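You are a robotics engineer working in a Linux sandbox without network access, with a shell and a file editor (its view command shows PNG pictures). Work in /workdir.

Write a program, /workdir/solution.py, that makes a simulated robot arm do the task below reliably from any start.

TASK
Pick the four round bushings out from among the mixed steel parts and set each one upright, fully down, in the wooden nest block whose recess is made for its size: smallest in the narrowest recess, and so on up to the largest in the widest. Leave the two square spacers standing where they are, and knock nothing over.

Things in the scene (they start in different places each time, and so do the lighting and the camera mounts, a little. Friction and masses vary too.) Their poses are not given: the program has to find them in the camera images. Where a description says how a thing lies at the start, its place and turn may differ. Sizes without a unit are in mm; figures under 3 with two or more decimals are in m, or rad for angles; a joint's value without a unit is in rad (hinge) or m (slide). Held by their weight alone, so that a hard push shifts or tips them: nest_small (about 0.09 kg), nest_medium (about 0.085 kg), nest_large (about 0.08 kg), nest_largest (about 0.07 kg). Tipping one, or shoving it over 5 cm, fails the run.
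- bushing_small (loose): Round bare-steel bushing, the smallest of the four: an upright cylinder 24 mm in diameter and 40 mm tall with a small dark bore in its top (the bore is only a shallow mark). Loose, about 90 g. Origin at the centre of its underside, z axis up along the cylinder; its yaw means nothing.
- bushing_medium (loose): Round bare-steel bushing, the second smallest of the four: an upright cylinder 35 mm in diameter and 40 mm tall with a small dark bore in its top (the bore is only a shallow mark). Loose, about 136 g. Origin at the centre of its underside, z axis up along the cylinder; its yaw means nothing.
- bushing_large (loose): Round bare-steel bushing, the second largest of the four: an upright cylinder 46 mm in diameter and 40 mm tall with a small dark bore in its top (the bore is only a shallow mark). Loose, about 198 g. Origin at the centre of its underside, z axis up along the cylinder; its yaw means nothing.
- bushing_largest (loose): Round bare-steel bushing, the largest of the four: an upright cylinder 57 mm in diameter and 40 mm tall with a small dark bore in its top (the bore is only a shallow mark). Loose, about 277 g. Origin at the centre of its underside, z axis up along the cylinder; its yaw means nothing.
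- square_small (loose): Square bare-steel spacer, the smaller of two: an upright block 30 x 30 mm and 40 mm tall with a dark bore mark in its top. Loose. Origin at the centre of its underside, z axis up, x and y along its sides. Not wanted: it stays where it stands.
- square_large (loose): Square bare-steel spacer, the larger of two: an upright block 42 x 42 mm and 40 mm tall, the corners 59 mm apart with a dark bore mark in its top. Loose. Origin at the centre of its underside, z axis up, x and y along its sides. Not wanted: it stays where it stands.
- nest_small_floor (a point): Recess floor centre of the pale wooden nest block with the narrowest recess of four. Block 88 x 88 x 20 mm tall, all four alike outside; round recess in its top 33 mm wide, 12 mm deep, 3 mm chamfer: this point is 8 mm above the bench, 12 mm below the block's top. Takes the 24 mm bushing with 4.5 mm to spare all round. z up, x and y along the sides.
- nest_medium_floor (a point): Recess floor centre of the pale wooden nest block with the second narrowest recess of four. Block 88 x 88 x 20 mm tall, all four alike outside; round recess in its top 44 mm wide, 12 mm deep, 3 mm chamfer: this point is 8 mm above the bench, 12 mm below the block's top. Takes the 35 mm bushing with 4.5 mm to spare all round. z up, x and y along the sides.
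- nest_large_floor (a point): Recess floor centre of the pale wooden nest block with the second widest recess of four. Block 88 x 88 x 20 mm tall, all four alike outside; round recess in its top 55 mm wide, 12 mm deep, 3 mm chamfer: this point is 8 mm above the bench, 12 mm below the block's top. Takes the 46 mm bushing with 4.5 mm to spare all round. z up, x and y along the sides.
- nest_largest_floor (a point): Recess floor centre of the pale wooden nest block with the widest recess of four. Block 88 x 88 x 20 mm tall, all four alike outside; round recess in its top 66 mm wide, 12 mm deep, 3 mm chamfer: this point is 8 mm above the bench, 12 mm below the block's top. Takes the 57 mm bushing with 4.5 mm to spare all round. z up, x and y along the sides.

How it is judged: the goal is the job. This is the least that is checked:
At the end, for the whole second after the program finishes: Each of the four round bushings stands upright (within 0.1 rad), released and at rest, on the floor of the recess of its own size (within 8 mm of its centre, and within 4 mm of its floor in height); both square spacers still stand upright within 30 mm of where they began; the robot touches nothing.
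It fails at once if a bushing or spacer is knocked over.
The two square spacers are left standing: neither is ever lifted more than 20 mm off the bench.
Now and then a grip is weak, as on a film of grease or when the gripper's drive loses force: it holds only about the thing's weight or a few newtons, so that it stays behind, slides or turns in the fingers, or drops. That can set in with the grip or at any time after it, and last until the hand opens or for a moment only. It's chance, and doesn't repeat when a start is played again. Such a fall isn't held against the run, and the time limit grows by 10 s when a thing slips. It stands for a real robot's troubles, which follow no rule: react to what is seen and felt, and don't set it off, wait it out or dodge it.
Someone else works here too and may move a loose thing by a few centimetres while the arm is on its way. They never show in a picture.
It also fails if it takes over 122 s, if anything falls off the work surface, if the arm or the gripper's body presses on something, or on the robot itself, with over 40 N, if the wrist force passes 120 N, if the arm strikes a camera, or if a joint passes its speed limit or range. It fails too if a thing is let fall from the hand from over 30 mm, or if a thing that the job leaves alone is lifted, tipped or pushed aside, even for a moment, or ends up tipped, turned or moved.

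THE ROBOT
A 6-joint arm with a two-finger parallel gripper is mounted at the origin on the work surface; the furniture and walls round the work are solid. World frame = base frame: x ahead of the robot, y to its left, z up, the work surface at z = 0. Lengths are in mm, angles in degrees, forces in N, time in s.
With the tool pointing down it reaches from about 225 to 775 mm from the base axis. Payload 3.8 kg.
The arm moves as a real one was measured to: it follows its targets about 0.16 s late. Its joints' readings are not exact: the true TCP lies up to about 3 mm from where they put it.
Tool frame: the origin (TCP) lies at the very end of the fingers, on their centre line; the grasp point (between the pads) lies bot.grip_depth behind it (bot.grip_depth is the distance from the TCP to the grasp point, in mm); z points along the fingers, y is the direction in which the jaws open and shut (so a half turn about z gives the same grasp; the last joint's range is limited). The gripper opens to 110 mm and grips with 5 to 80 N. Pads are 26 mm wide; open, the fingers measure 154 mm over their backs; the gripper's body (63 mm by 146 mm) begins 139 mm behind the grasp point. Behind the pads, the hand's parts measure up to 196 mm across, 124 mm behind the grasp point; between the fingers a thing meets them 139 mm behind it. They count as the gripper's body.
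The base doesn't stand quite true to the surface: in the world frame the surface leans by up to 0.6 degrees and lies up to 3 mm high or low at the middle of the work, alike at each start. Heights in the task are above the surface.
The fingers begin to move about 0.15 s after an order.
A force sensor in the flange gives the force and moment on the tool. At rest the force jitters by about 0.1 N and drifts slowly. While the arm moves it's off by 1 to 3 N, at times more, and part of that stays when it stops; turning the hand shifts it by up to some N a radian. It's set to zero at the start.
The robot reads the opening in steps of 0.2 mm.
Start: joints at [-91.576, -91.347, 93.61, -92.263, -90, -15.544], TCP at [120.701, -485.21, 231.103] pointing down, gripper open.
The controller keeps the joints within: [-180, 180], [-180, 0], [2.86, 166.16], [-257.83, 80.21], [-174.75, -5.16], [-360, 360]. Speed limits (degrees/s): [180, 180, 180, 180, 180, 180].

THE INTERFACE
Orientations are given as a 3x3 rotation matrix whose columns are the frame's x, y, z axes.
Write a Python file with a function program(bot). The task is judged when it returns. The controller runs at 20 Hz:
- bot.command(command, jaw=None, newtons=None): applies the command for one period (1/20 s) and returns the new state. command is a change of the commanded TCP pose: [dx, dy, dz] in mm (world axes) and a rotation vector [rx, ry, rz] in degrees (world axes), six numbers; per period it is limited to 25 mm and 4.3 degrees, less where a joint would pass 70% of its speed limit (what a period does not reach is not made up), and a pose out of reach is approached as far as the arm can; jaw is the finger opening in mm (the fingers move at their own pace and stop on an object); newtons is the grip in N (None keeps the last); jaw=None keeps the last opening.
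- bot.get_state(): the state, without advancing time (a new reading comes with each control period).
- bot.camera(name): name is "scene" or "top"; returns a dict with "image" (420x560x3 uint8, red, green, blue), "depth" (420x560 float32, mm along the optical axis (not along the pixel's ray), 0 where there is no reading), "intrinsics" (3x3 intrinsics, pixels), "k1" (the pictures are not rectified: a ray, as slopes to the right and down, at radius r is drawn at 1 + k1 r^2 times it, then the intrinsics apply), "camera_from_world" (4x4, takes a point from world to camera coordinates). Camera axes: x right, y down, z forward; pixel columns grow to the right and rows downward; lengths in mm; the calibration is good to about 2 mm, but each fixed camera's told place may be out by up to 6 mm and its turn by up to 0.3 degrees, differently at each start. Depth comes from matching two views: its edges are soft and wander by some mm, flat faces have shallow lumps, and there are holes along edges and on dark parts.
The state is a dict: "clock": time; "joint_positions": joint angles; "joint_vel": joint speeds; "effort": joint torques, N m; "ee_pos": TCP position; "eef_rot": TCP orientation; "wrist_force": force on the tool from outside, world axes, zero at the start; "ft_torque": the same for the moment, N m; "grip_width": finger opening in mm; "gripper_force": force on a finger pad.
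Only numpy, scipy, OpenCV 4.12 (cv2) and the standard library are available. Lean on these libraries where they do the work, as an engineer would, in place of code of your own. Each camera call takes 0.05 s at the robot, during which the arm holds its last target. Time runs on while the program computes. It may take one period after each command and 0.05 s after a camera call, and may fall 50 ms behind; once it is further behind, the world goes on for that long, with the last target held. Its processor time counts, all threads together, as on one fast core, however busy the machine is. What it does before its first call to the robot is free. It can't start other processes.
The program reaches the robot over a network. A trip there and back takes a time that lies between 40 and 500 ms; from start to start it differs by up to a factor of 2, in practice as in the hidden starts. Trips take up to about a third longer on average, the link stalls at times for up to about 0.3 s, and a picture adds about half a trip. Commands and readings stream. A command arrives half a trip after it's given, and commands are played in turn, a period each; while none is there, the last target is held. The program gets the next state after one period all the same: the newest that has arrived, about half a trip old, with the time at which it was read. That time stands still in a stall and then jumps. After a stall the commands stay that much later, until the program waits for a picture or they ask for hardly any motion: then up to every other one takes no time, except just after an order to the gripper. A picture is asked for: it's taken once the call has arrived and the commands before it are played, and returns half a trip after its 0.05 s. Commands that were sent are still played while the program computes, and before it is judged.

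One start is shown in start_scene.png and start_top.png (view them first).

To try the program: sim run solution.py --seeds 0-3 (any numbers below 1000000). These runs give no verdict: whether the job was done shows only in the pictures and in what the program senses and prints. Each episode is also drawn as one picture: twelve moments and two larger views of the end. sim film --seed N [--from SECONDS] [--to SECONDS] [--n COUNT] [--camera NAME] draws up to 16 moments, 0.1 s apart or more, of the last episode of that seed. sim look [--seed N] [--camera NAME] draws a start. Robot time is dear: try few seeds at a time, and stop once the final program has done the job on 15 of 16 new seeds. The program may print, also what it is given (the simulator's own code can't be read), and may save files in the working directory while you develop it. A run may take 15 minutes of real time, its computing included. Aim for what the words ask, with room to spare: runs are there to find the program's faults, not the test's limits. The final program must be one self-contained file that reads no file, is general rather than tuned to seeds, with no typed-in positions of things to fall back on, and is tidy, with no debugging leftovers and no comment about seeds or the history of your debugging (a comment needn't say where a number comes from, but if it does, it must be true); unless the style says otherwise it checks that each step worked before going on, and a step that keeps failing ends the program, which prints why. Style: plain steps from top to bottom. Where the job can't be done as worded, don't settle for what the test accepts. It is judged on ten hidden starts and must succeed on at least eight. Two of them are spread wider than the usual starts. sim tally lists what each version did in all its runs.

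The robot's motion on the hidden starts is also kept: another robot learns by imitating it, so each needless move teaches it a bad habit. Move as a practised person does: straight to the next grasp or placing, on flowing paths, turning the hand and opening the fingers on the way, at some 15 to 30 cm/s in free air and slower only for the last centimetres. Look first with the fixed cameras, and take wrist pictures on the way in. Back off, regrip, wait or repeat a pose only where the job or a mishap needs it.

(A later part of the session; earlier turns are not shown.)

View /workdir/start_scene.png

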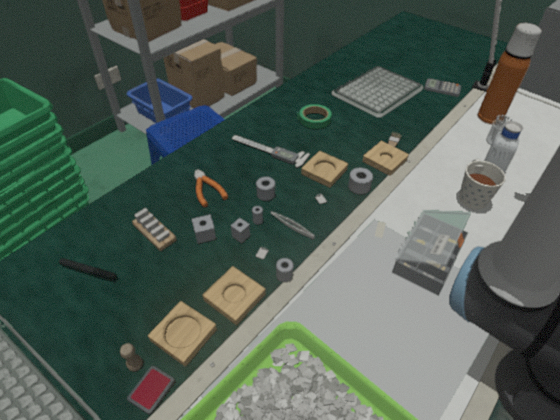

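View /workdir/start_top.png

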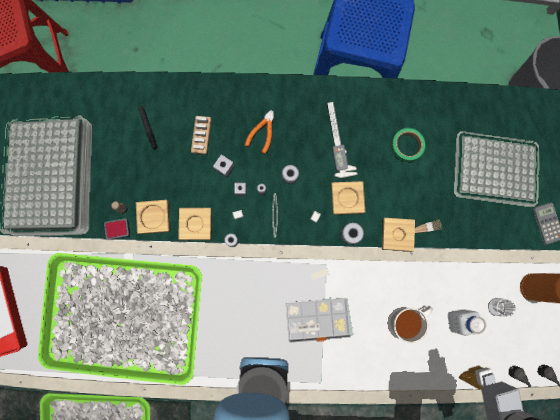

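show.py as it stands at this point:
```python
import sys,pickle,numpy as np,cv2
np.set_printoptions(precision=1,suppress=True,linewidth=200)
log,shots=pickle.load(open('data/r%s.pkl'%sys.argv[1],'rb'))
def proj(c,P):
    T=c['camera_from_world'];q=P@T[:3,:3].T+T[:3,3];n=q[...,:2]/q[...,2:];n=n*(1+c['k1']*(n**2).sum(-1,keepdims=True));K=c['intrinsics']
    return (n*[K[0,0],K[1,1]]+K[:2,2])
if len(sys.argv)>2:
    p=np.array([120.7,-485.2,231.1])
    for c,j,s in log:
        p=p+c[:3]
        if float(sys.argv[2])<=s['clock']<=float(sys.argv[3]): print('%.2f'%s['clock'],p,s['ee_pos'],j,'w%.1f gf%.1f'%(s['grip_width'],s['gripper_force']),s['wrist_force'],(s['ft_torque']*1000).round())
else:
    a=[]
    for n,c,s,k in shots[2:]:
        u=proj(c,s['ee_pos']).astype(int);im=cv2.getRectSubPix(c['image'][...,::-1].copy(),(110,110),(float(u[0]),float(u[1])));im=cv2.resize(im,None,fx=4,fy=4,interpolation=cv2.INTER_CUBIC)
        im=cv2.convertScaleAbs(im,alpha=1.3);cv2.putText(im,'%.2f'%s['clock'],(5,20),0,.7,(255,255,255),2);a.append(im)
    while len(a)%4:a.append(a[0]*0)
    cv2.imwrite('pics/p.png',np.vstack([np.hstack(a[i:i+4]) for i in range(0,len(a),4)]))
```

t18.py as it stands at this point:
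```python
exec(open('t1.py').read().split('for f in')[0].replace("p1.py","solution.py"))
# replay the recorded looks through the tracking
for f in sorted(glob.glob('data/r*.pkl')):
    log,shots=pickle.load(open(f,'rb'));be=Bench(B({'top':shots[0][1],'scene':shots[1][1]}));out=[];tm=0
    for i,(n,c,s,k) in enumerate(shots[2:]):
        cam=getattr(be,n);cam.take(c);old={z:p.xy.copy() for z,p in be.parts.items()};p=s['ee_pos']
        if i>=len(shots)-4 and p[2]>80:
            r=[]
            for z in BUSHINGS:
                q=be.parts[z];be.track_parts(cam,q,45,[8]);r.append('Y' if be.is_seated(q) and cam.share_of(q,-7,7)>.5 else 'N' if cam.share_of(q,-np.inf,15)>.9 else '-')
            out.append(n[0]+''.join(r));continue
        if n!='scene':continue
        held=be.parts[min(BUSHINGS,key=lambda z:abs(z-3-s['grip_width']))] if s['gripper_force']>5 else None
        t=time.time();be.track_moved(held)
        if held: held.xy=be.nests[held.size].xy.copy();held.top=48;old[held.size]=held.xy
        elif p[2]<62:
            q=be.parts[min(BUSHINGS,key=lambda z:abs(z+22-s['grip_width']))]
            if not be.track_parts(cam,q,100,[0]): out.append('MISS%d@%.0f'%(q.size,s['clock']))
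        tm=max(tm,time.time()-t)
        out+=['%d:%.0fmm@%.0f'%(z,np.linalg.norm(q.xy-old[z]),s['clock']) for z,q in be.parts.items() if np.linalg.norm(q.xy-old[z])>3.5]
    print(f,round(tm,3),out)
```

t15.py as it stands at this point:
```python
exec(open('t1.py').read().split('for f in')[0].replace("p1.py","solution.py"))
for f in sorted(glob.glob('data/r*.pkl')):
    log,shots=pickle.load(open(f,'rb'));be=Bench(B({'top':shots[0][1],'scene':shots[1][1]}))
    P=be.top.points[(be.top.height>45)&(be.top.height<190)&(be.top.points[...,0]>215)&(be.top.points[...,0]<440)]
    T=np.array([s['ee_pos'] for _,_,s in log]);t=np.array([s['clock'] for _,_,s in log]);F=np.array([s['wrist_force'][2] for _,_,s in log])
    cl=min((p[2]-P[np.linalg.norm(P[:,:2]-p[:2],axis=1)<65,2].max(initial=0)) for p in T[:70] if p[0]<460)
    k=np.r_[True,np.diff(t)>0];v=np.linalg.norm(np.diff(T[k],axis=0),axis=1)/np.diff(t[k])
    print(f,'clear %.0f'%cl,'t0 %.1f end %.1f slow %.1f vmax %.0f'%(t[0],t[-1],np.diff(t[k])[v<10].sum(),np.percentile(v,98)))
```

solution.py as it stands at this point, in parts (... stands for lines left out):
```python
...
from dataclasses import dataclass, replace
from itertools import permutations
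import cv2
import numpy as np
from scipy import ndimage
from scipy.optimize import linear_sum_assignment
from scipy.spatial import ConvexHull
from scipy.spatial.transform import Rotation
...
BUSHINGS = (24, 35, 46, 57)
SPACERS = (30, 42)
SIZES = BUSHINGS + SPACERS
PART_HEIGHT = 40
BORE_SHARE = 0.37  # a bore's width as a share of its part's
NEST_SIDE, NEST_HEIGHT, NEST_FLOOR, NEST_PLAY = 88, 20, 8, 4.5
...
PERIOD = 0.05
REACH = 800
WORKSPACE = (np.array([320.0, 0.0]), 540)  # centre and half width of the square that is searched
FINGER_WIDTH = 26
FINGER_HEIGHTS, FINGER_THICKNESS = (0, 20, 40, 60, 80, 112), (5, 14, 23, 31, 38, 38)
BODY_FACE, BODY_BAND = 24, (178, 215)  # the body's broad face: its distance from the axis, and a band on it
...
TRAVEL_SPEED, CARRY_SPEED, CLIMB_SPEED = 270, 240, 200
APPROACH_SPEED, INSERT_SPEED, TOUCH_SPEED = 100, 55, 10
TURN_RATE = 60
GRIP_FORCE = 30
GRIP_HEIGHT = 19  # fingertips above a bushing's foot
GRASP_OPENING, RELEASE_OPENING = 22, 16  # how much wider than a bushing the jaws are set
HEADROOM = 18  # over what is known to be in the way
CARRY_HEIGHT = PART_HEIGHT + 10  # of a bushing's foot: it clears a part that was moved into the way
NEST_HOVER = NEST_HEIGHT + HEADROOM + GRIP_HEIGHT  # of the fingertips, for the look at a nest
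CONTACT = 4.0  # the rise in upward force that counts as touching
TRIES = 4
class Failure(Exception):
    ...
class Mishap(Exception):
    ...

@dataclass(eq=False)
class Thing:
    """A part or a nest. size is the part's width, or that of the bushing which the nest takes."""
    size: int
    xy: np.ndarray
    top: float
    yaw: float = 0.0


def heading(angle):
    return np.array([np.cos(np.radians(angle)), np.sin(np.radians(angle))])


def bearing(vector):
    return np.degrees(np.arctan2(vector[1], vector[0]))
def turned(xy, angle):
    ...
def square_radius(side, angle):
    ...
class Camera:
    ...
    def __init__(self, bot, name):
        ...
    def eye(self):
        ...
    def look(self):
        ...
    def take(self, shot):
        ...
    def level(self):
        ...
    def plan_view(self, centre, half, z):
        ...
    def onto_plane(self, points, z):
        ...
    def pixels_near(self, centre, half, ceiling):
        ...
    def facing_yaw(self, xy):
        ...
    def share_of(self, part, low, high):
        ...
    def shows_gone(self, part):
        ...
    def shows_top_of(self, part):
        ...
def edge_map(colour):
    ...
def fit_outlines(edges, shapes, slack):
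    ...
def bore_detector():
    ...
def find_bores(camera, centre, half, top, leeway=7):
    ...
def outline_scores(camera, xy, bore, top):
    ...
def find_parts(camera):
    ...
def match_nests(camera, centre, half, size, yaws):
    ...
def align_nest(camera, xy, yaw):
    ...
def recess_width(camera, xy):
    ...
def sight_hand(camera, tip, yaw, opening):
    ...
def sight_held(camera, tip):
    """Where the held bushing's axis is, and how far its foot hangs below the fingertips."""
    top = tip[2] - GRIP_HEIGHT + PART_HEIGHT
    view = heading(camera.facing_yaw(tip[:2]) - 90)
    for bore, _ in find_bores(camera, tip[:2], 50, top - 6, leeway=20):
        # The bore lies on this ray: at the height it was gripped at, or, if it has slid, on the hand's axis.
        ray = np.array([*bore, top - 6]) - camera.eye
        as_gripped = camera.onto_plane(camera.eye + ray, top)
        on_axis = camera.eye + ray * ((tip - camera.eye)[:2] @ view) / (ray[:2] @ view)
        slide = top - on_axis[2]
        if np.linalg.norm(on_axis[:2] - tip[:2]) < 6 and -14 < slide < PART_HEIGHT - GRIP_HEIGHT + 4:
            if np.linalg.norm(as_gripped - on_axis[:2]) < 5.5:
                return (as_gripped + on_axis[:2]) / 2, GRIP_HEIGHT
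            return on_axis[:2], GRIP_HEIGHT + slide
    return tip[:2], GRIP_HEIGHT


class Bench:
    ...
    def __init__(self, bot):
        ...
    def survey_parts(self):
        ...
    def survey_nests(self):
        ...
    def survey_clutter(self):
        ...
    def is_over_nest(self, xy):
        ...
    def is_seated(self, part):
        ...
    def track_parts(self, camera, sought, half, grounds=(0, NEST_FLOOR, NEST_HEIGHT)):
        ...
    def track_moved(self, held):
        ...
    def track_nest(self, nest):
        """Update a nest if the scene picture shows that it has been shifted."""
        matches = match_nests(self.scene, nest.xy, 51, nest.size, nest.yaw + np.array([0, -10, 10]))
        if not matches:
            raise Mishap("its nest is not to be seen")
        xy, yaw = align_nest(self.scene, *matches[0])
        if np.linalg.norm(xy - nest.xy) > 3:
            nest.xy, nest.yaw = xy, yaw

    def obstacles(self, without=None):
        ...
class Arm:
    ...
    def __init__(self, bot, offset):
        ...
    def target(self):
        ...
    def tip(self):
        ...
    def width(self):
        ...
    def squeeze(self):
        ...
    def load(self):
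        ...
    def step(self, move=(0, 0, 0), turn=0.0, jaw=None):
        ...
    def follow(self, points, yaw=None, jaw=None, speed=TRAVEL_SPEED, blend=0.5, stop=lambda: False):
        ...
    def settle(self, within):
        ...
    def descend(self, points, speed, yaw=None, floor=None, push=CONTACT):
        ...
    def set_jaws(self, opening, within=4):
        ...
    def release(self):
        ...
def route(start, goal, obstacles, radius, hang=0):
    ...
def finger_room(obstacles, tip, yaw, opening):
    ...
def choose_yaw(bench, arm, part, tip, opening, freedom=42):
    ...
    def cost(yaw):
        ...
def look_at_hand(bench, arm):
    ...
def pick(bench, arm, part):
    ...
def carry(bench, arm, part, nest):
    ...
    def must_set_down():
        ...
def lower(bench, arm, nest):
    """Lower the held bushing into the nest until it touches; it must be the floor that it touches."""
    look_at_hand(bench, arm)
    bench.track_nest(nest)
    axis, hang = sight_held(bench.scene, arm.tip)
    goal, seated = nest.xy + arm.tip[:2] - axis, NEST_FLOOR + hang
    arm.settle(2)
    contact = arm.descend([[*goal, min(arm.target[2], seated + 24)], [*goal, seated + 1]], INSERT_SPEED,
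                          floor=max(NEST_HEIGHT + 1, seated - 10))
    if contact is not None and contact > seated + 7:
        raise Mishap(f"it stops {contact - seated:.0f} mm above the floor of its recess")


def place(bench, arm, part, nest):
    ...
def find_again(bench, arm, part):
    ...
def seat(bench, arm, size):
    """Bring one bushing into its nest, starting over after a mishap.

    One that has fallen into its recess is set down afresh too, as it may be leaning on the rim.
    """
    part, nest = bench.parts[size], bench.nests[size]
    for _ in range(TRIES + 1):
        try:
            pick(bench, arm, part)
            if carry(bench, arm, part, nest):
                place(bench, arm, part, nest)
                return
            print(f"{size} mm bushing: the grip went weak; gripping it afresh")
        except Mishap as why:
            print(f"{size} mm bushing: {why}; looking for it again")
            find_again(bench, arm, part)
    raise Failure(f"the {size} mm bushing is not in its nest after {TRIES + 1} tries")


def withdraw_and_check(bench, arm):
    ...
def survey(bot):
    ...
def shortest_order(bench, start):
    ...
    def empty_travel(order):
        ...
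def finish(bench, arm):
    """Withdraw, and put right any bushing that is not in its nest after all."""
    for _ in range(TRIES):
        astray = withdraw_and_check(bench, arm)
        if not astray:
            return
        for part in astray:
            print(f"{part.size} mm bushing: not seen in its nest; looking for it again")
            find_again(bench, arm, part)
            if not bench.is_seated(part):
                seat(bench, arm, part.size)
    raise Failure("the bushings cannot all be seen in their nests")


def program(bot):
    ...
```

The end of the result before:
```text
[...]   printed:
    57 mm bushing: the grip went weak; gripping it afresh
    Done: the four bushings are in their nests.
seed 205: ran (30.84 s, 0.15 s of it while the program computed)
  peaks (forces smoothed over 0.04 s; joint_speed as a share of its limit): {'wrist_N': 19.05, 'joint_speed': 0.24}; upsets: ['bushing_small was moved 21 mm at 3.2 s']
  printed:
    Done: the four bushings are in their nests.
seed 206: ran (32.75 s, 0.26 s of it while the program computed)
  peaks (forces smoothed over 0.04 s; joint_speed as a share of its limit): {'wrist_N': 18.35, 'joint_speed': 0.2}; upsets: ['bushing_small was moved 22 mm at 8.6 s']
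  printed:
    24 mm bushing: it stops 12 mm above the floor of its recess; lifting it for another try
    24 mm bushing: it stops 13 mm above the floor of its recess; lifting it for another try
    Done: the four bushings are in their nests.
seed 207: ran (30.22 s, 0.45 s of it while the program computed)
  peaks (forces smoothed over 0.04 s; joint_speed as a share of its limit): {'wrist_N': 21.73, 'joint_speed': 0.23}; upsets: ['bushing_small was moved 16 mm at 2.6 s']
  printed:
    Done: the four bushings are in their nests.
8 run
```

```bash
cd /workdir; cat solution.py logger.py > dev.py; sim run dev.py --seeds 206-206 | grep -v drawn
```

```bash
cd /workdir; ls -t pics | head -12
```

```text
seed 206: ran (29.88 s, 0.28 s of it while the program computed)
  peaks (forces smoothed over 0.04 s; joint_speed as a share of its limit): {'wrist_N': 18.35, 'joint_speed': 0.2}; upsets: ['bushing_small was moved 22 mm at 8.6 s']
  printed:
    Done: the four bushings are in their nests.
    LOG 2757 weak []
1 run
```

```text
film_54_206.png
film_53_207.png
film_53_206.png
film_53_205.png
film_53_204.png
film_53_203.png
film_53_202.png
film_53_201.png
film_53_200.png
p.png
q.png
film_45_105.png
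```

```bash
cd /workdir; cat > t19.py <<'E'
exec(open('t1.py').read().split('for f in')[0].replace("p1.py","solution.py"))
log,shots=pickle.load(open('data/r2757.pkl','rb'));be=Bench(B({'top':shots[0][1],'scene':shots[1][1]}));print(be.disagreement,[(z,n.xy) for z,n in be.nests.items()])
for n,c,s,k in shots[2:]:
    if n!='scene':continue
    cam=be.scene;cam.take(c);yaw=bearing(s['eef_rot'][:,1]);p=s['ee_pos'].copy();p[:2]=sight_hand(cam,p,yaw,s['grip_width']);p[:2]=sight_hand(cam,p,yaw,s['grip_width'])
    print(round(s['clock'],1),s['ee_pos'],p[:2]-s['ee_pos'][:2],round(s['grip_width']),'%.0f'%(yaw-cam.facing_yaw(p[:2])),end=' ')
    if s['gripper_force']>5:
        ne=min(be.nests.values(),key=lambda n:np.linalg.norm(n.xy-p[:2]));a,h=sight_held(cam,p)
        print('held',a-p[:2],h,[turned(cam.onto_plane([*b,p[2]+15],p[2]+21)-p[:2],yaw) for b,_ in find_bores(cam,p[:2],50,p[2]+15,20)],'nest',align_nest(cam,*match_nests(cam,ne.xy,51,ne.size,ne.yaw+np.array([0,-10,10]))[0])[0]-ne.xy,end='')
    print()
for z,ne in be.nests.items(): print(z,[b-ne.xy for b,_ in find_bores(be.scene,ne.xy,40,48)])
E
python3 t19.py; python3 show.py 2757
```

View /workdir/pics/p.png

View /workdir/pics/film_53_206.png

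```text
[-2.68  1.25] [(24, array([ 577.  , -389.33])), (35, array([ 555.  , -275.33])), (46, array([631.33, 234.33])), (57, array([512.  , 254.67]))]
3.3 [ 479.1  -113.44   58.18] [-6.35  1.72] 57 -10 
6.1 [ 561.12 -276.55   57.18] [-5.47  1.94] 32 -10 held [ 0.28 -0.17] 19 [array([ 0.26, -0.51])] nest [ 0.67 -0.33]
9.0 [ 642.31 -145.11   58.05] [-5.94  0.78] 79 -9 
12.7 [517.62 253.51  57.08] [-5.61  2.21] 54 -9 held [ 0.13 -0.23] 19 [array([-0.03, -0.5 ])] nest [-0.33  0.67]
16.0 [509.2    8.89  58.02] [-5.81  4.28] 68 8 
19.1 [636.73 229.68  57.12] [-6.89  1.54] 43 -9 held [-0.58  0.22] 19 [array([-0.3 ,  1.18])] nest [-0.67  0.33]
22.3 [675.93  12.42  58.  ] [-5.77  4.19] 46 5 
26.0 [ 582.88 -393.1    57.15] [-6.37  3.4 ] 21 10 held [-2.33 -0.59] 19 [array([-2.19,  1.23])] nest [ 0.33 -3.33]
28.4 [ 586.2  -395.6    87.54] [-6.84  2.45] 37 10 
24 [array([ 3.49, -5.16])]
35 [array([0.76, 0.58])]
46 [array([1.21, 2.22])]
57 [array([0.79, 0.69])]
```

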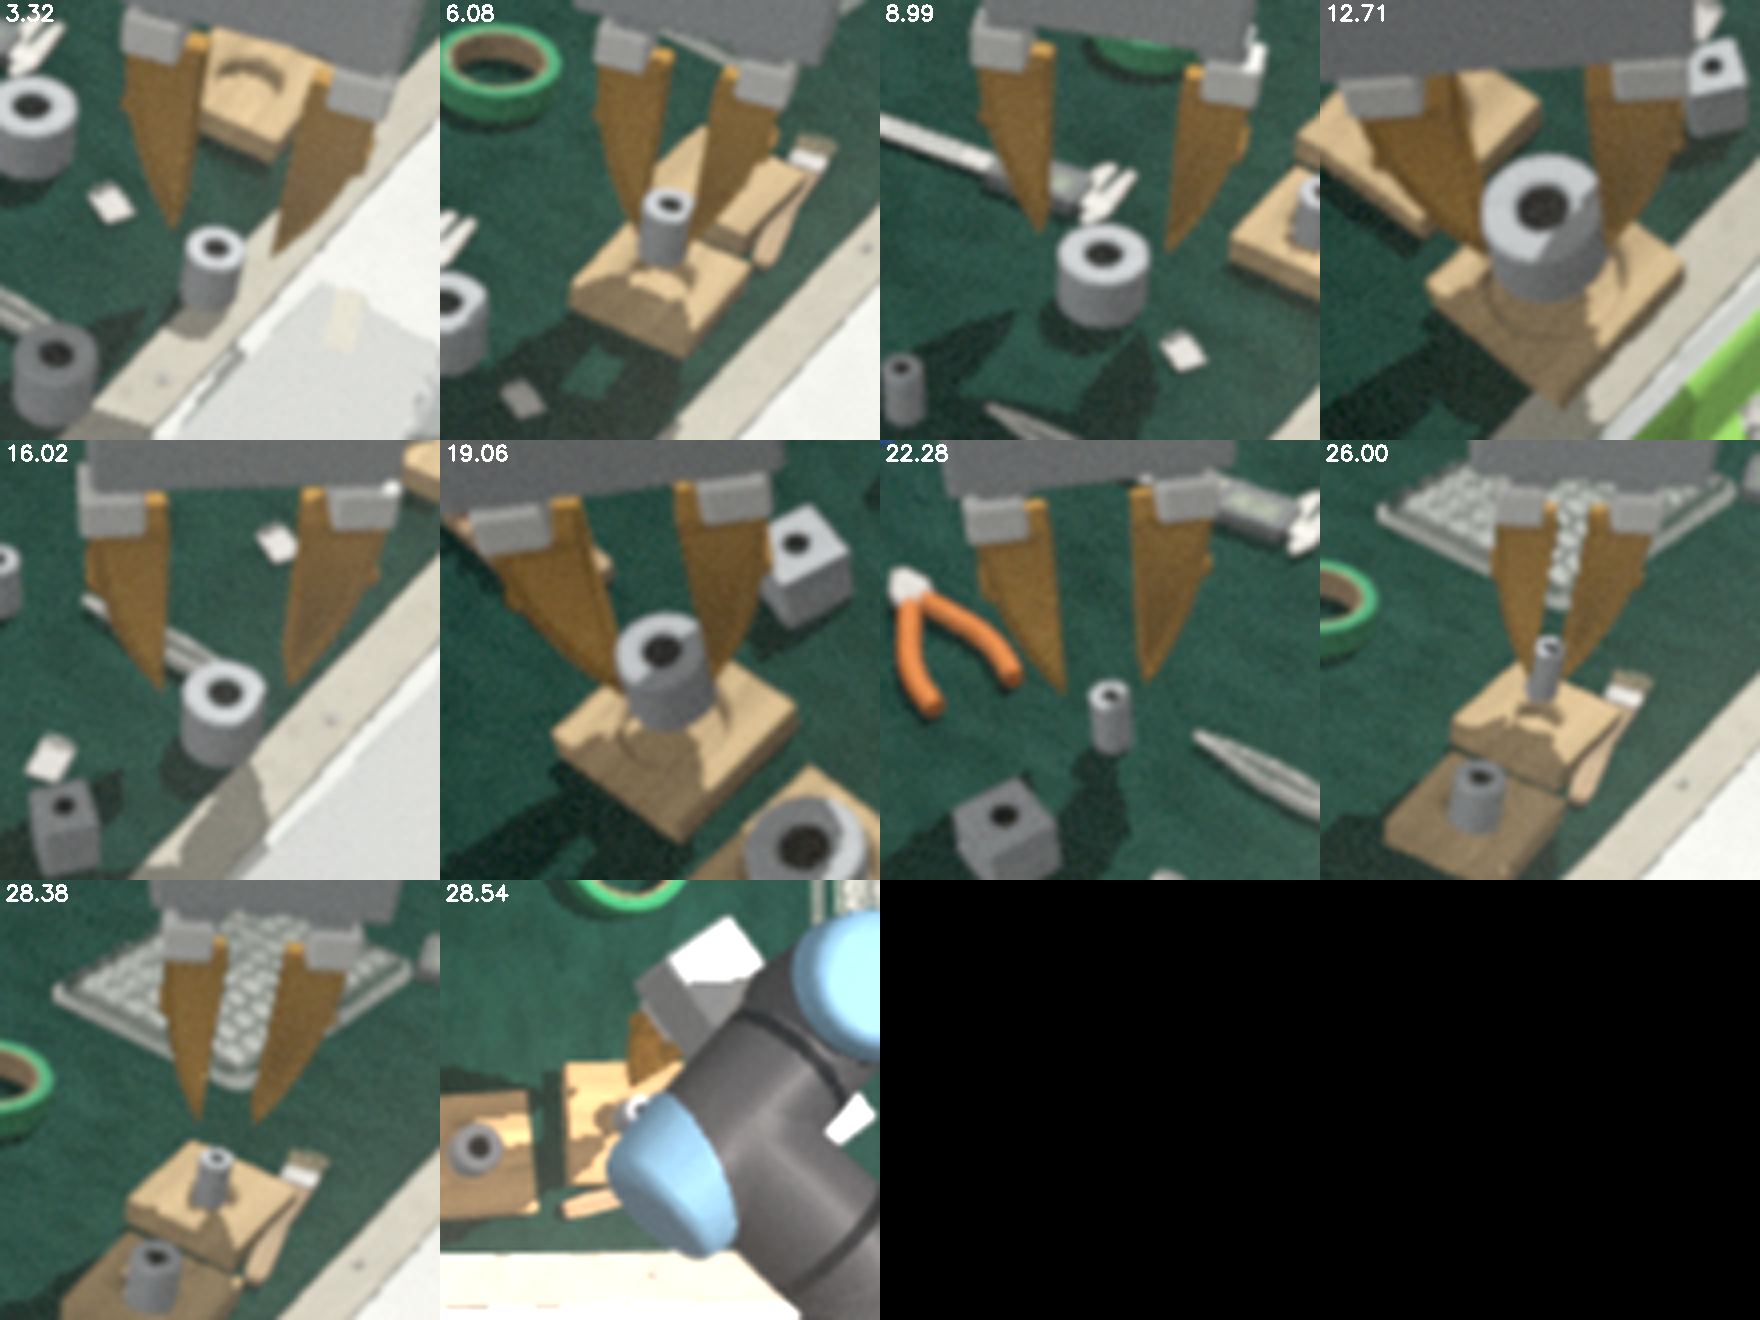

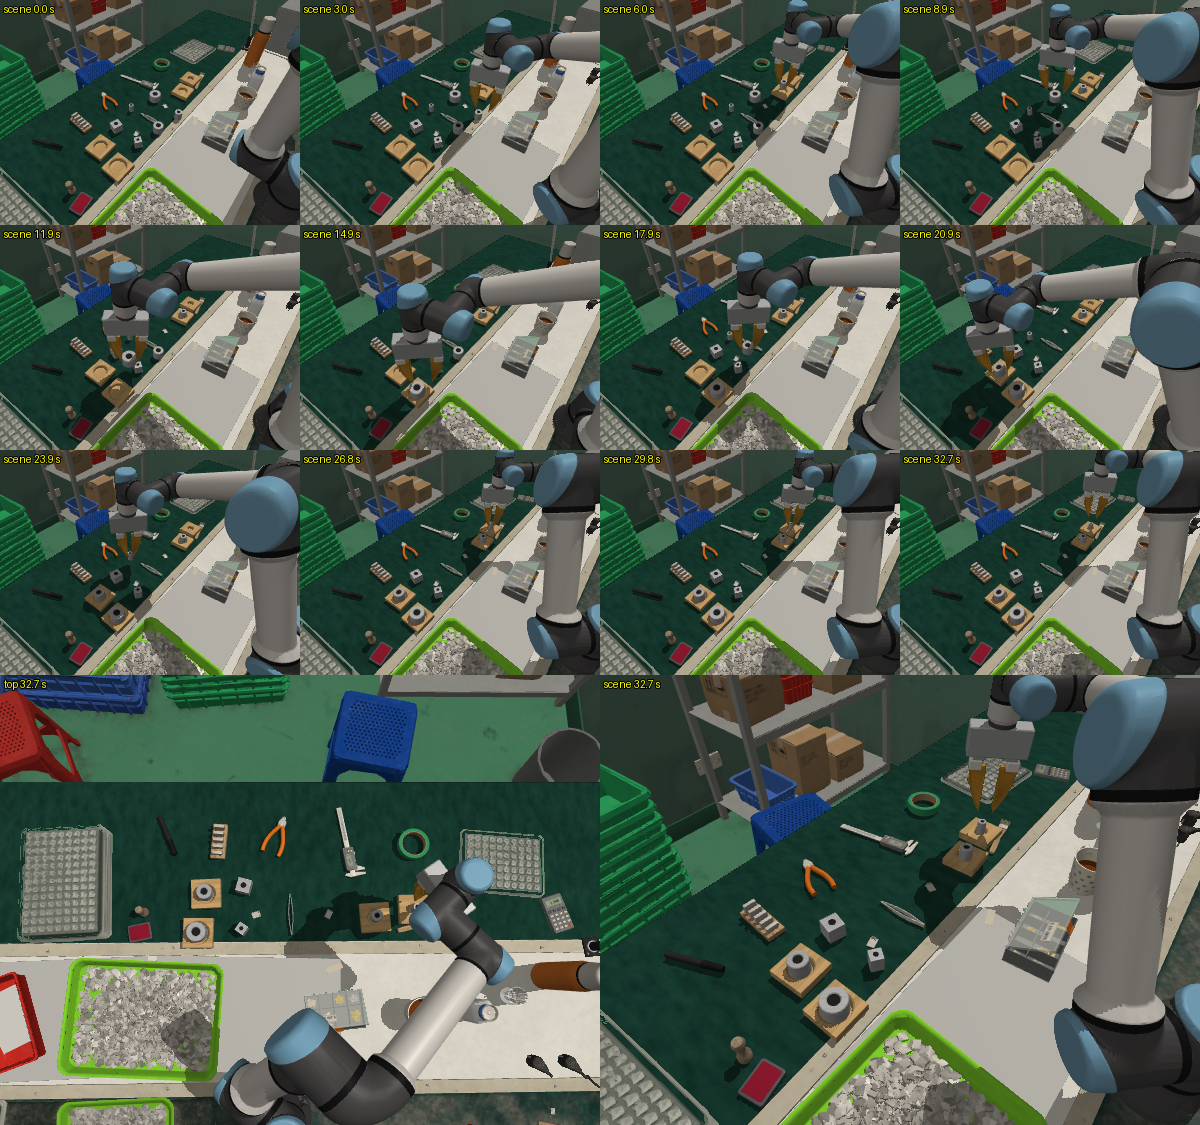

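```bash
cd /workdir; cat > t20.py <<'E'
exec(open('t1.py').read().split('for f in')[0].replace("p1.py","solution.py"))
R=[]
for f in sorted(glob.glob('data/r*.pkl')):
    log,shots=pickle.load(open(f,'rb'));be=Bench(B({'top':shots[0][1],'scene':shots[1][1]}))
    A=[];S=[]
    for x,_,_ in find_parts(be.top):
        p=min(be.parts.values(),key=lambda p:np.linalg.norm(p.xy-x));A.append(x);S.append(p.xy)
    for n in be.nests.values(): A.append(align_nest(be.top,n.xy,n.yaw)[0]);S.append(n.xy)
    A=np.array(A);S=np.array(S);a=A@[1,1j];s=S@[1,1j];M=np.c_[a,np.ones(len(a))];r=s-M@np.linalg.lstsq(M,s,rcond=None)[0]
    print(f[5:10],'parts %.1f'%abs(r[:-4]).max(),[(int(q[1]),round(float(z.real),1),round(float(z.imag),1)) for q,z in zip(S[-4:],r[-4:])])
E
python3 t20.py
```

```text
r2216 parts 1.1 [(267, -0.5, -1.1), (290, -0.7, -0.2), (-280, 0.5, -0.6), (-257, -0.8, -0.4)]
r2631 parts 1.1 [(-366, 0.1, -0.4), (314, -0.6, 0.1), (-329, -0.8, 0.1), (254, -0.3, -1.3)]
r2757 parts 1.1 [(-389, -0.3, 1.0), (-275, 0.0, -0.7), (234, -0.3, -0.1), (254, -0.8, 0.4)]
r3124 parts 1.3 [(313, 0.0, -1.5), (-344, -0.2, -0.0), (-225, 0.3, -0.3), (177, -0.7, -0.5)]
r4303 parts 1.2 [(320, -0.3, -0.7), (-227, 0.2, -0.6), (-362, 0.1, -0.5), (173, -0.1, -0.2)]
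r4359 parts 1.4 [(-275, -0.3, -0.1), (234, -0.6, -1.0), (303, -0.1, -0.5), (-293, 0.1, -1.1)]
r4802 parts 0.8 [(-346, 0.6, 0.7), (200, -0.8, -0.3), (-222, -1.4, -0.3), (308, 0.1, -0.1)]
r5087 parts 1.6 [(-395, 0.4, 0.3), (301, 0.1, -1.1), (-248, -1.4, -0.0), (181, -1.1, -0.3)]
r5331 parts 1.4 [(165, -0.3, -0.4), (-255, 0.3, 0.0), (293, -0.0, -1.3), (-389, -0.3, -0.3)]
r5341 parts 1.3 [(-261, 0.4, -0.5), (183, -0.2, -0.3), (304, -0.2, -1.1), (-391, -0.8, 0.5)]
r5548 parts 0.9 [(195, -0.3, 0.6), (-379, -0.0, -0.1), (-323, -0.2, 0.0), (244, -0.8, -1.0)]
r5699 parts 1.1 [(292, -0.6, -0.9), (176, -0.8, -0.3), (-290, -0.1, -0.3), (-316, -0.5, 0.3)]
r5754 parts 1.1 [(288, -1.3, -0.5), (-253, -0.2, -0.5), (-374, -0.9, 0.4), (163, -0.5, 0.1)]
r5820 parts 1.1 [(235, -0.6, -1.1), (247, -0.3, -0.7), (-372, -0.4, -0.4), (-249, -0.4, -0.1)]
r5974 parts 1.0 [(188, -0.8, -0.2), (314, -0.1, -0.9), (-219, -1.0, -0.5), (-287, 0.1, 0.1)]
r6080 parts 0.9 [(-313, -0.6, -0.5), (-263, -0.1, -0.2), (276, -0.7, -0.9), (303, -0.6, -0.3)]
r6429 parts 1.1 [(-363, 1.5, -0.8), (323, -0.2, -0.3), (332, 0.1, -1.6), (-237, -2.4, 0.3)]
r6445 parts 1.1 [(237, -0.4, -0.8), (253, -0.1, -1.1), (-343, 0.2, 0.5), (-226, -0.3, -0.9)]
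r6648 parts 1.1 [(312, 0.3, -1.2), (-384, 0.1, -0.1), (188, -0.3, -0.4), (-261, -0.6, -0.4)]
r8695 parts 1.3 [(-379, -0.5, 0.6), (301, -0.8, -0.8), (-254, -0.8, -0.4), (282, -0.1, -0.9)]
```

```bash
cd /workdir; python3 - <<'E'
s=open('solution.py').read()
def rep(a,b):
    global s
    assert s.count(a)==1,a
    s=s.replace(a,b)
rep('''        """Update a nest if the scene picture shows that it has been shifted."""
''','''        """Update a nest if the scene picture shows that it has been shifted.

        Half hidden by the hand, it is seen less well than at first, so a small shift is believed only after a knock.
        """
''')
rep("np.linalg.norm(xy - nest.xy) > 3:","np.linalg.norm(xy - nest.xy) > (3 if nest.knocked else 8):")
rep("    yaw: float = 0.0\n","    yaw: float = 0.0\n    knocked: bool = False\n")
rep("return (as_gripped + on_axis[:2]) / 2, GRIP_HEIGHT","return (as_gripped + tip[:2]) / 2, GRIP_HEIGHT")
rep("return on_axis[:2], GRIP_HEIGHT + slide","return (on_axis[:2] + tip[:2]) / 2, GRIP_HEIGHT + slide")
rep('''    if contact is not None and contact > seated + 7:
''','''    if contact is not None and contact > seated + 7:
        nest.knocked = True
''')
rep('''            print(f"{size} mm bushing: {why}; looking for it again")
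''','''            print(f"{size} mm bushing: {why}; looking for it again")
            for other in bench.nests.values():
                other.knocked |= bool(np.linalg.norm(other.xy - part.xy) < NEST_SIDE)
''')
rep('''            if not bench.is_seated(part):
                seat(''','''            if not bench.is_seated(part):
                bench.nests[part.size].knocked = True
                seat(''')
open('solution.py','w').write(s)
E
awk 'length>120{print FNR}' solution.py; python3 t18.py | wc -l; sim run solution.py --seeds 300-307 | grep -v drawn
```

```text
20
seed 300: ran (28.31 s, 0.23 s of it while the program computed)
  peaks (forces smoothed over 0.04 s; joint_speed as a share of its limit): {'wrist_N': 18.01, 'joint_speed': 0.21}; upsets: ['bushing_small was moved 15 mm at 4.1 s']
  printed:
    Done: the four bushings are in their nests.
seed 301: ran (32.07 s, 0.18 s of it while the program computed)
  peaks (forces smoothed over 0.04 s; joint_speed as a share of its limit): {'wrist_N': 16.68, 'joint_speed': 0.21}; upsets: ['bushing_small was moved 23 mm at 2.8 s']
  printed:
    24 mm bushing: the grip went weak; gripping it afresh
    Done: the four bushings are in their nests.
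seed 302: ran (30.05 s, 0.17 s of it while the program computed)
  peaks (forces smoothed over 0.04 s; joint_speed as a share of its limit): {'wrist_N': 20.42, 'joint_speed': 0.19}; upsets: ['bushing_small was moved 35 mm at 2.5 s']
  printed:
    Done: the four bushings are in their nests.
seed 303: ran (28.45 s, 0.15 s of it while the program computed)
  peaks (forces smoothed over 0.04 s; joint_speed as a share of its limit): {'wrist_N': 13.02, 'joint_speed': 0.25}
  printed:
    Done: the four bushings are in their nests.
seed 304: ran (31.02 s, 0.24 s of it while the program computed)
  peaks (forces smoothed over 0.04 s; joint_speed as a share of its limit): {'wrist_N': 21.66, 'joint_speed': 0.21}
  printed:
    Done: the four bushings are in their nests.
seed 305: ran (31.22 s, 0.12 s of it while the program computed)
  peaks (forces smoothed over 0.04 s; joint_speed as a share of its limit): {'wrist_N': 18.88, 'joint_speed': 0.23}; upsets: ['bushing_small was moved 32 mm at 2.0 s']
  printed:
    Done: the four bushings are in their nests.
seed 306: ran (27.92 s, 0.1 s of it while the program computed)
  peaks (forces smoothed over 0.04 s; joint_speed as a share of its limit): {'wrist_N': 15.86, 'joint_speed': 0.25}; upsets: ['bushing_small was moved 31 mm at 2.3 s']
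  printed:
    Done: the four bushings are in their nests.
seed 307: ran (27.71 s, 0.13 s of it while the program computed)
  peaks (forces smoothed over 0.04 s; joint_speed as a share of its limit): {'wrist_N': 27.68, 'joint_speed': 0.19}
  printed:
    Done: the four bushings are in their nests.
8 run
```

```bash
cd /workdir; md5sum solution.py; sim tally | tail -4; sim run solution.py --seeds 308-315 | grep -v drawn
```

```text
bf374e9165afa5cea762ba2444017d52  solution.py
version 11, dev.py: 2 runs, on seeds 104-105; peak wrist force 27 N, highest fall 0 mm, largest shift of a thing to be left alone 0 mm
version 12, solution.py: 8 runs, on seeds 200-207; peak wrist force 22 N, highest fall 0 mm, largest shift of a thing to be left alone 0 mm
version 13, dev.py: 1 runs, on seeds 206; peak wrist force 18 N, highest fall 0 mm, largest shift of a thing to be left alone 0 mm
version 14, solution.py as it stands: 8 runs, on seeds 300-307; peak wrist force 28 N, highest fall 0 mm, largest shift of a thing to be left alone 0 mm
seed 308: ran (30.53 s, 0.2 s of it while the program computed)
  peaks (forces smoothed over 0.04 s; joint_speed as a share of its limit): {'wrist_N': 20.74, 'joint_speed': 0.23}; upsets: ['bushing_small was moved 21 mm at 3.0 s']
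  printed:
    Done: the four bushings are in their nests.
seed 309: ran (29.55 s, 0.35 s of it while the program computed)
  peaks (forces smoothed over 0.04 s; joint_speed as a share of its limit): {'wrist_N': 14.51, 'joint_speed': 0.19}
  printed:
    Done: the four bushings are in their nests.
seed 310: ran (29.14 s, 0.18 s of it while the program computed)
  peaks (forces smoothed over 0.04 s; joint_speed as a share of its limit): {'wrist_N': 15.11, 'joint_speed': 0.21}
  printed:
    Done: the four bushings are in their nests.
seed 311: ran (31.07 s, 0.2 s of it while the program computed)
  peaks (forces smoothed over 0.04 s; joint_speed as a share of its limit): {'wrist_N': 15.34, 'joint_speed': 0.24}
  printed:
    24 mm bushing: the grip went weak; gripping it afresh
    Done: the four bushings are in their nests.
seed 312: ran (26.93 s, 0.36 s of it while the program computed)
  peaks (forces smoothed over 0.04 s; joint_speed as a share of its limit): {'wrist_N': 17.22, 'joint_speed': 0.4}; upsets: ['bushing_small was moved 31 mm at 5.5 s']
  printed:
    Done: the four bushings are in their nests.
seed 313: ran (28.69 s, 0.2 s of it while the program computed)
  peaks (forces smoothed over 0.04 s; joint_speed as a share of its limit): {'wrist_N': 16.75, 'joint_speed': 0.18}; upsets: ['bushing_small was moved 16 mm at 2.3 s']
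  printed:
    Done: the four bushings are in their nests.
seed 314: ran (30.14 s, 0.18 s of it while the program computed)
  peaks (forces smoothed over 0.04 s; joint_speed as a share of its limit): {'wrist_N': 16.77, 'joint_speed': 0.2}; upsets: ['bushing_small was moved 18 mm at 2.2 s']
  printed:
    Done: the four bushings are in their nests.
seed 315: ran (29.73 s, 0.2 s of it while the program computed)
  peaks (forces smoothed over 0.04 s; joint_speed as a share of its limit): {'wrist_N': 21.65, 'joint_speed': 0.23}
  printed:
    Done: the four bushings are in their nests.
8 run
```

```bash
cd /workdir; python3 - <<'E'
import cv2,glob,numpy as np
for name,seeds in(('p',range(300,308)),('q',range(308,316))):
    t=[]
    for s in seeds:
        im=cv2.imread(sorted(glob.glob('pics/film_*_%d.png'%s))[-1])
        top=cv2.resize(im[825:985,120:480],(900,400),interpolation=cv2.INTER_CUBIC)
        sc=cv2.resize(im[800:1080,730:1060],(471,400),interpolation=cv2.INTER_CUBIC)
        x=cv2.resize(np.hstack([top,sc]),None,fx=.75,fy=.75,interpolation=cv2.INTER_AREA);cv2.putText(x,str(s),(5,25),0,.8,(0,255,255),2);t.append(x)
    cv2.imwrite('pics/%s.png'%name,np.vstack([np.hstack(t[i:i+2]) for i in range(0,8,2)]))
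E
sim tally; md5sum solution.py; grep -n -i -E "dbg|seed|open\(|pickle" solution.py
```

View /workdir/pics/p.png

View /workdir/pics/q.png

```text
versions 1-2: 9 runs
version 3, dev.py: 2 runs, on seeds 0-1; peak wrist force 121 N, highest fall 22 mm, largest shift of a thing to be left alone 0 mm
version 4, dev.py: 4 runs, on seeds 0-3; peak wrist force 46 N, highest fall 0 mm, largest shift of a thing to be left alone 0 mm
version 5, dev.py: 4 runs, on seeds 1-4; peak wrist force 20 N, highest fall 0 mm, largest shift of a thing to be left alone 0 mm
version 6, dev.py: 6 runs, on seeds 5-10; peak wrist force 24 N, highest fall 0 mm, largest shift of a thing to be left alone 0 mm
version 7, dev.py: 3 runs, on seeds 11-13; peak wrist force 20 N, highest fall 27 mm, largest shift of a thing to be left alone 0 mm
version 8, dev.py: 3 runs, on seeds 14-16; peak wrist force 121 N, highest fall 22 mm, largest shift of a thing to be left alone 0 mm
version 9, dev.py: 2 runs, on seeds 16-17; peak wrist force 26 N, highest fall 19 mm, largest shift of a thing to be left alone 0 mm
version 10, solution.py: 10 runs, on seeds 100-109; peak wrist force 28 N, highest fall 0 mm, largest shift of a thing to be left alone 0 mm
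version 11, dev.py: 2 runs, on seeds 104-105; peak wrist force 27 N, highest fall 0 mm, largest shift of a thing to be left alone 0 mm
version 12, solution.py: 8 runs, on seeds 200-207; peak wrist force 22 N, highest fall 0 mm, largest shift of a thing to be left alone 0 mm
version 13, dev.py: 1 runs, on seeds 206; peak wrist force 18 N, highest fall 0 mm, largest shift of a thing to be left alone 0 mm
version 14, solution.py as it stands: 16 runs, on seeds 300-315; peak wrist force 28 N, highest fall 0 mm, largest shift of a thing to be left alone 0 mm
bf374e9165afa5cea762ba2444017d52  solution.py
```

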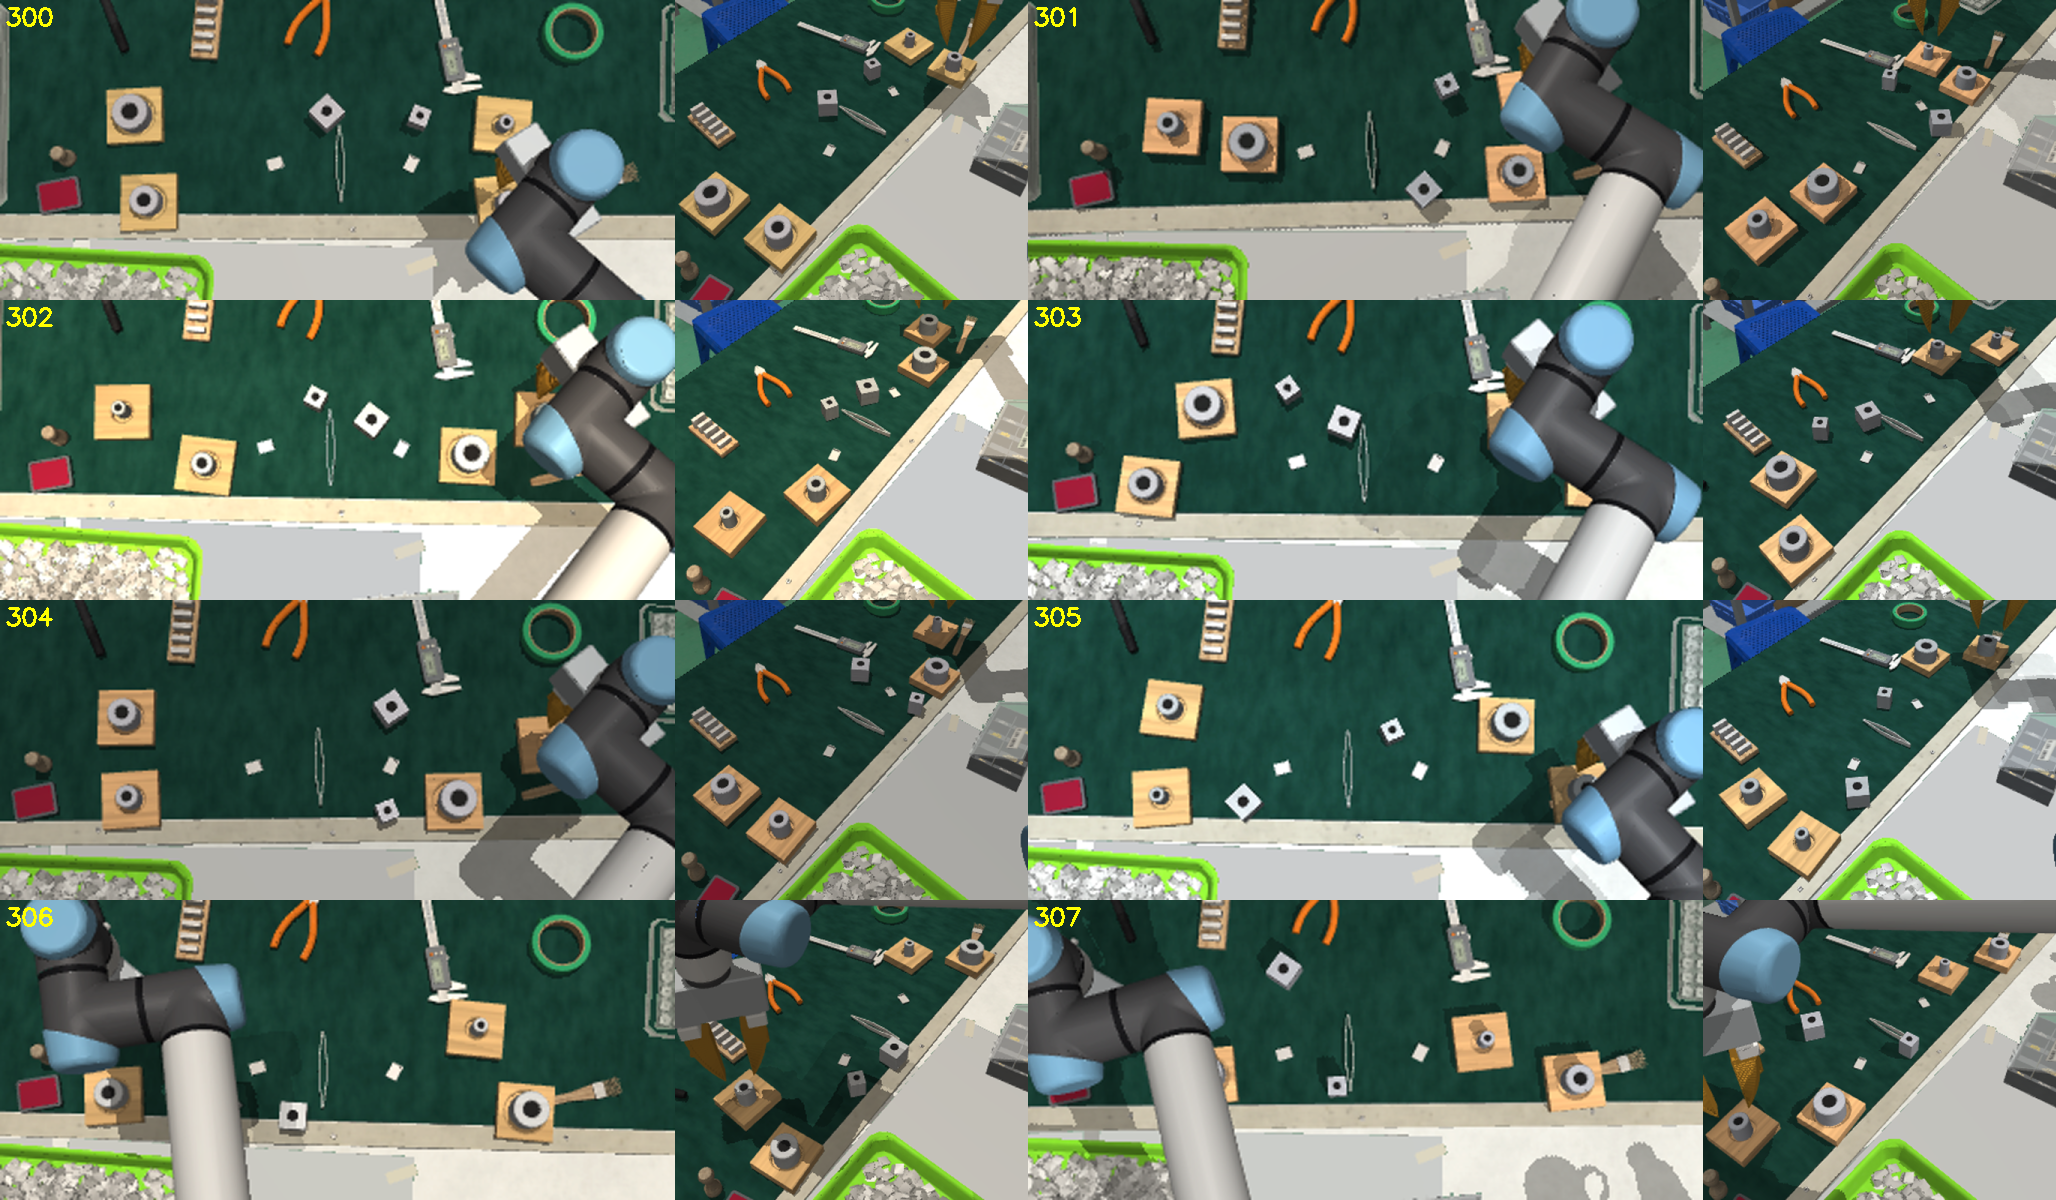

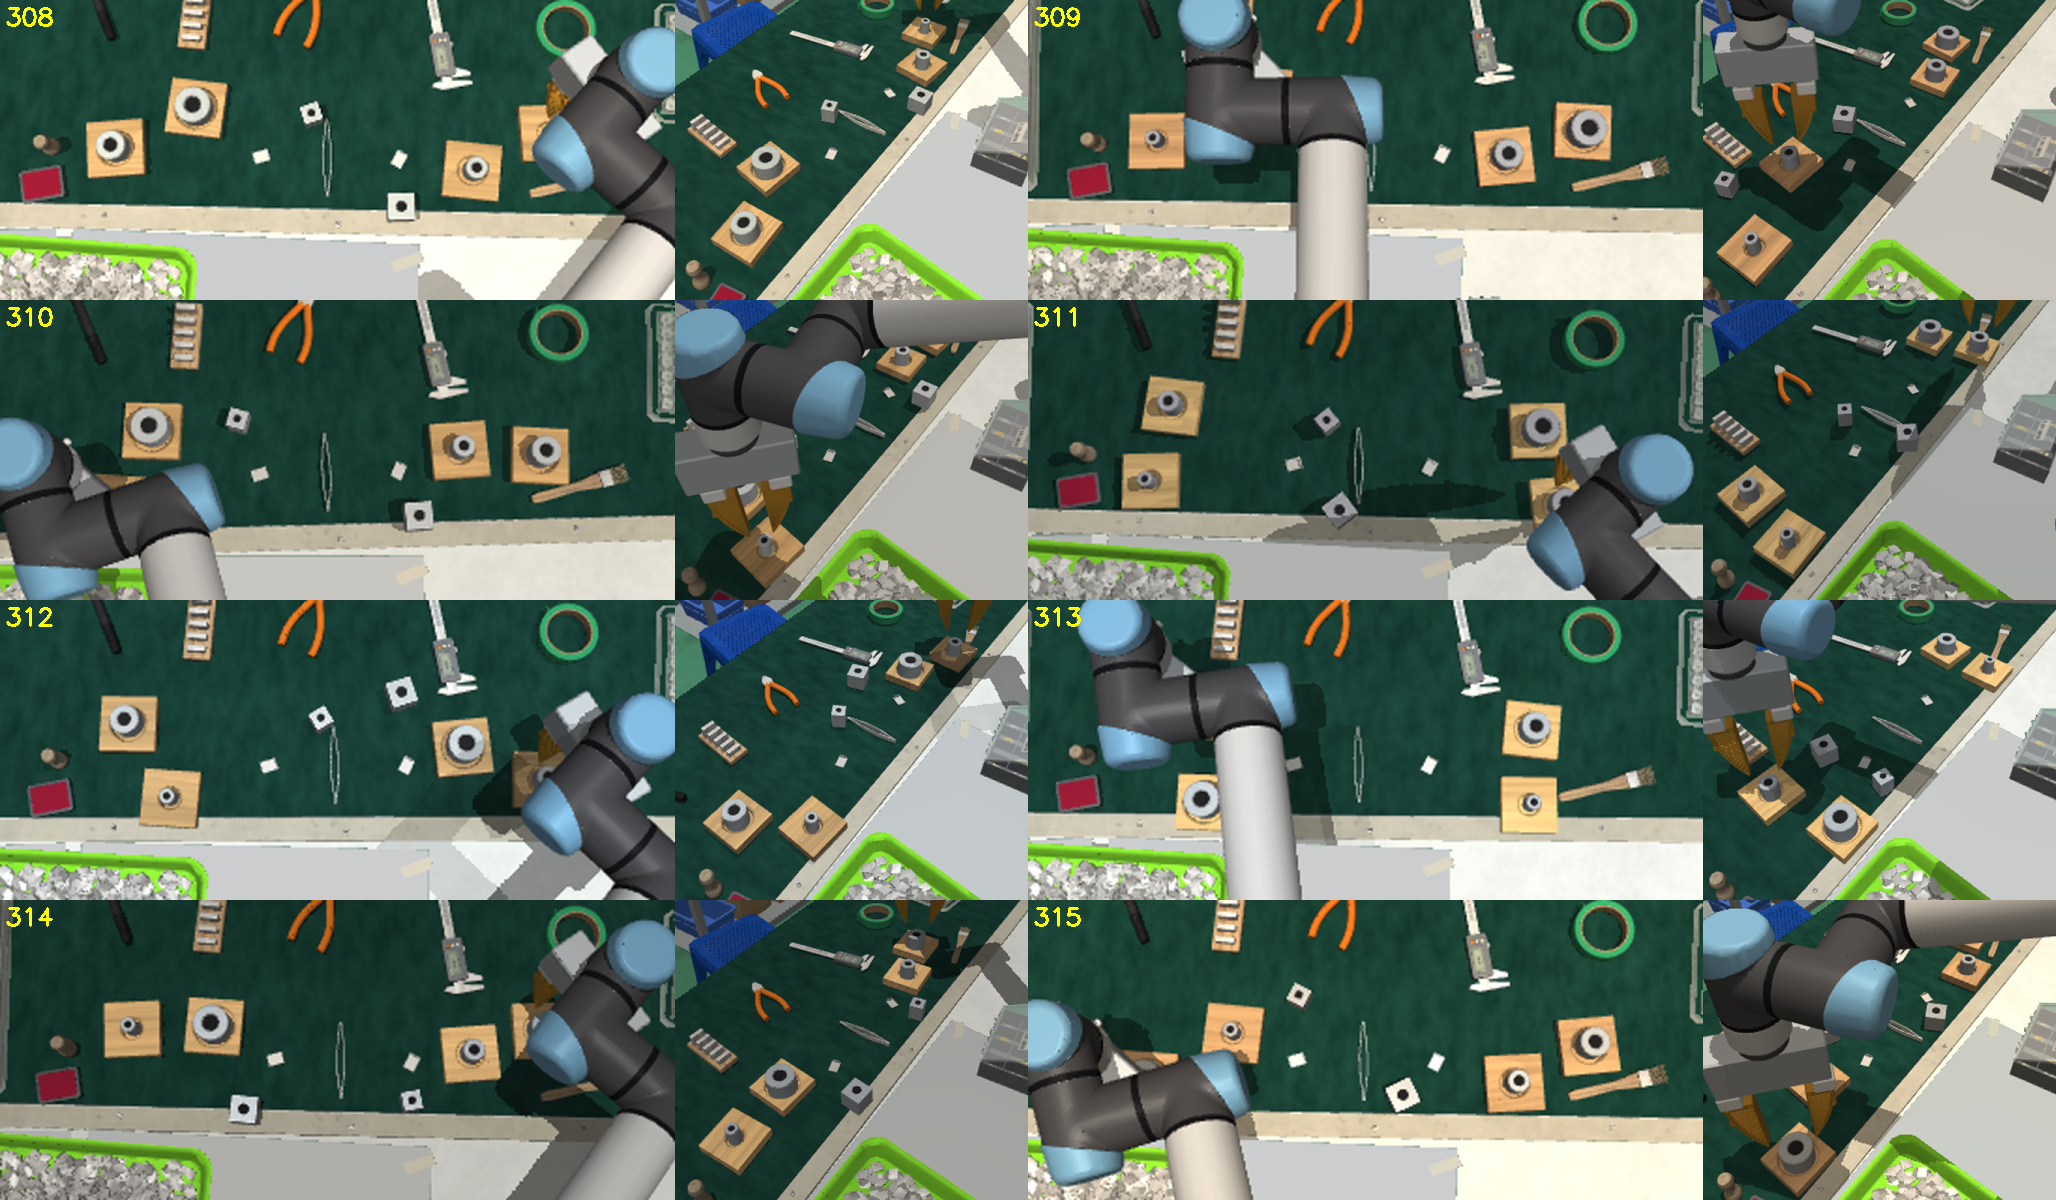

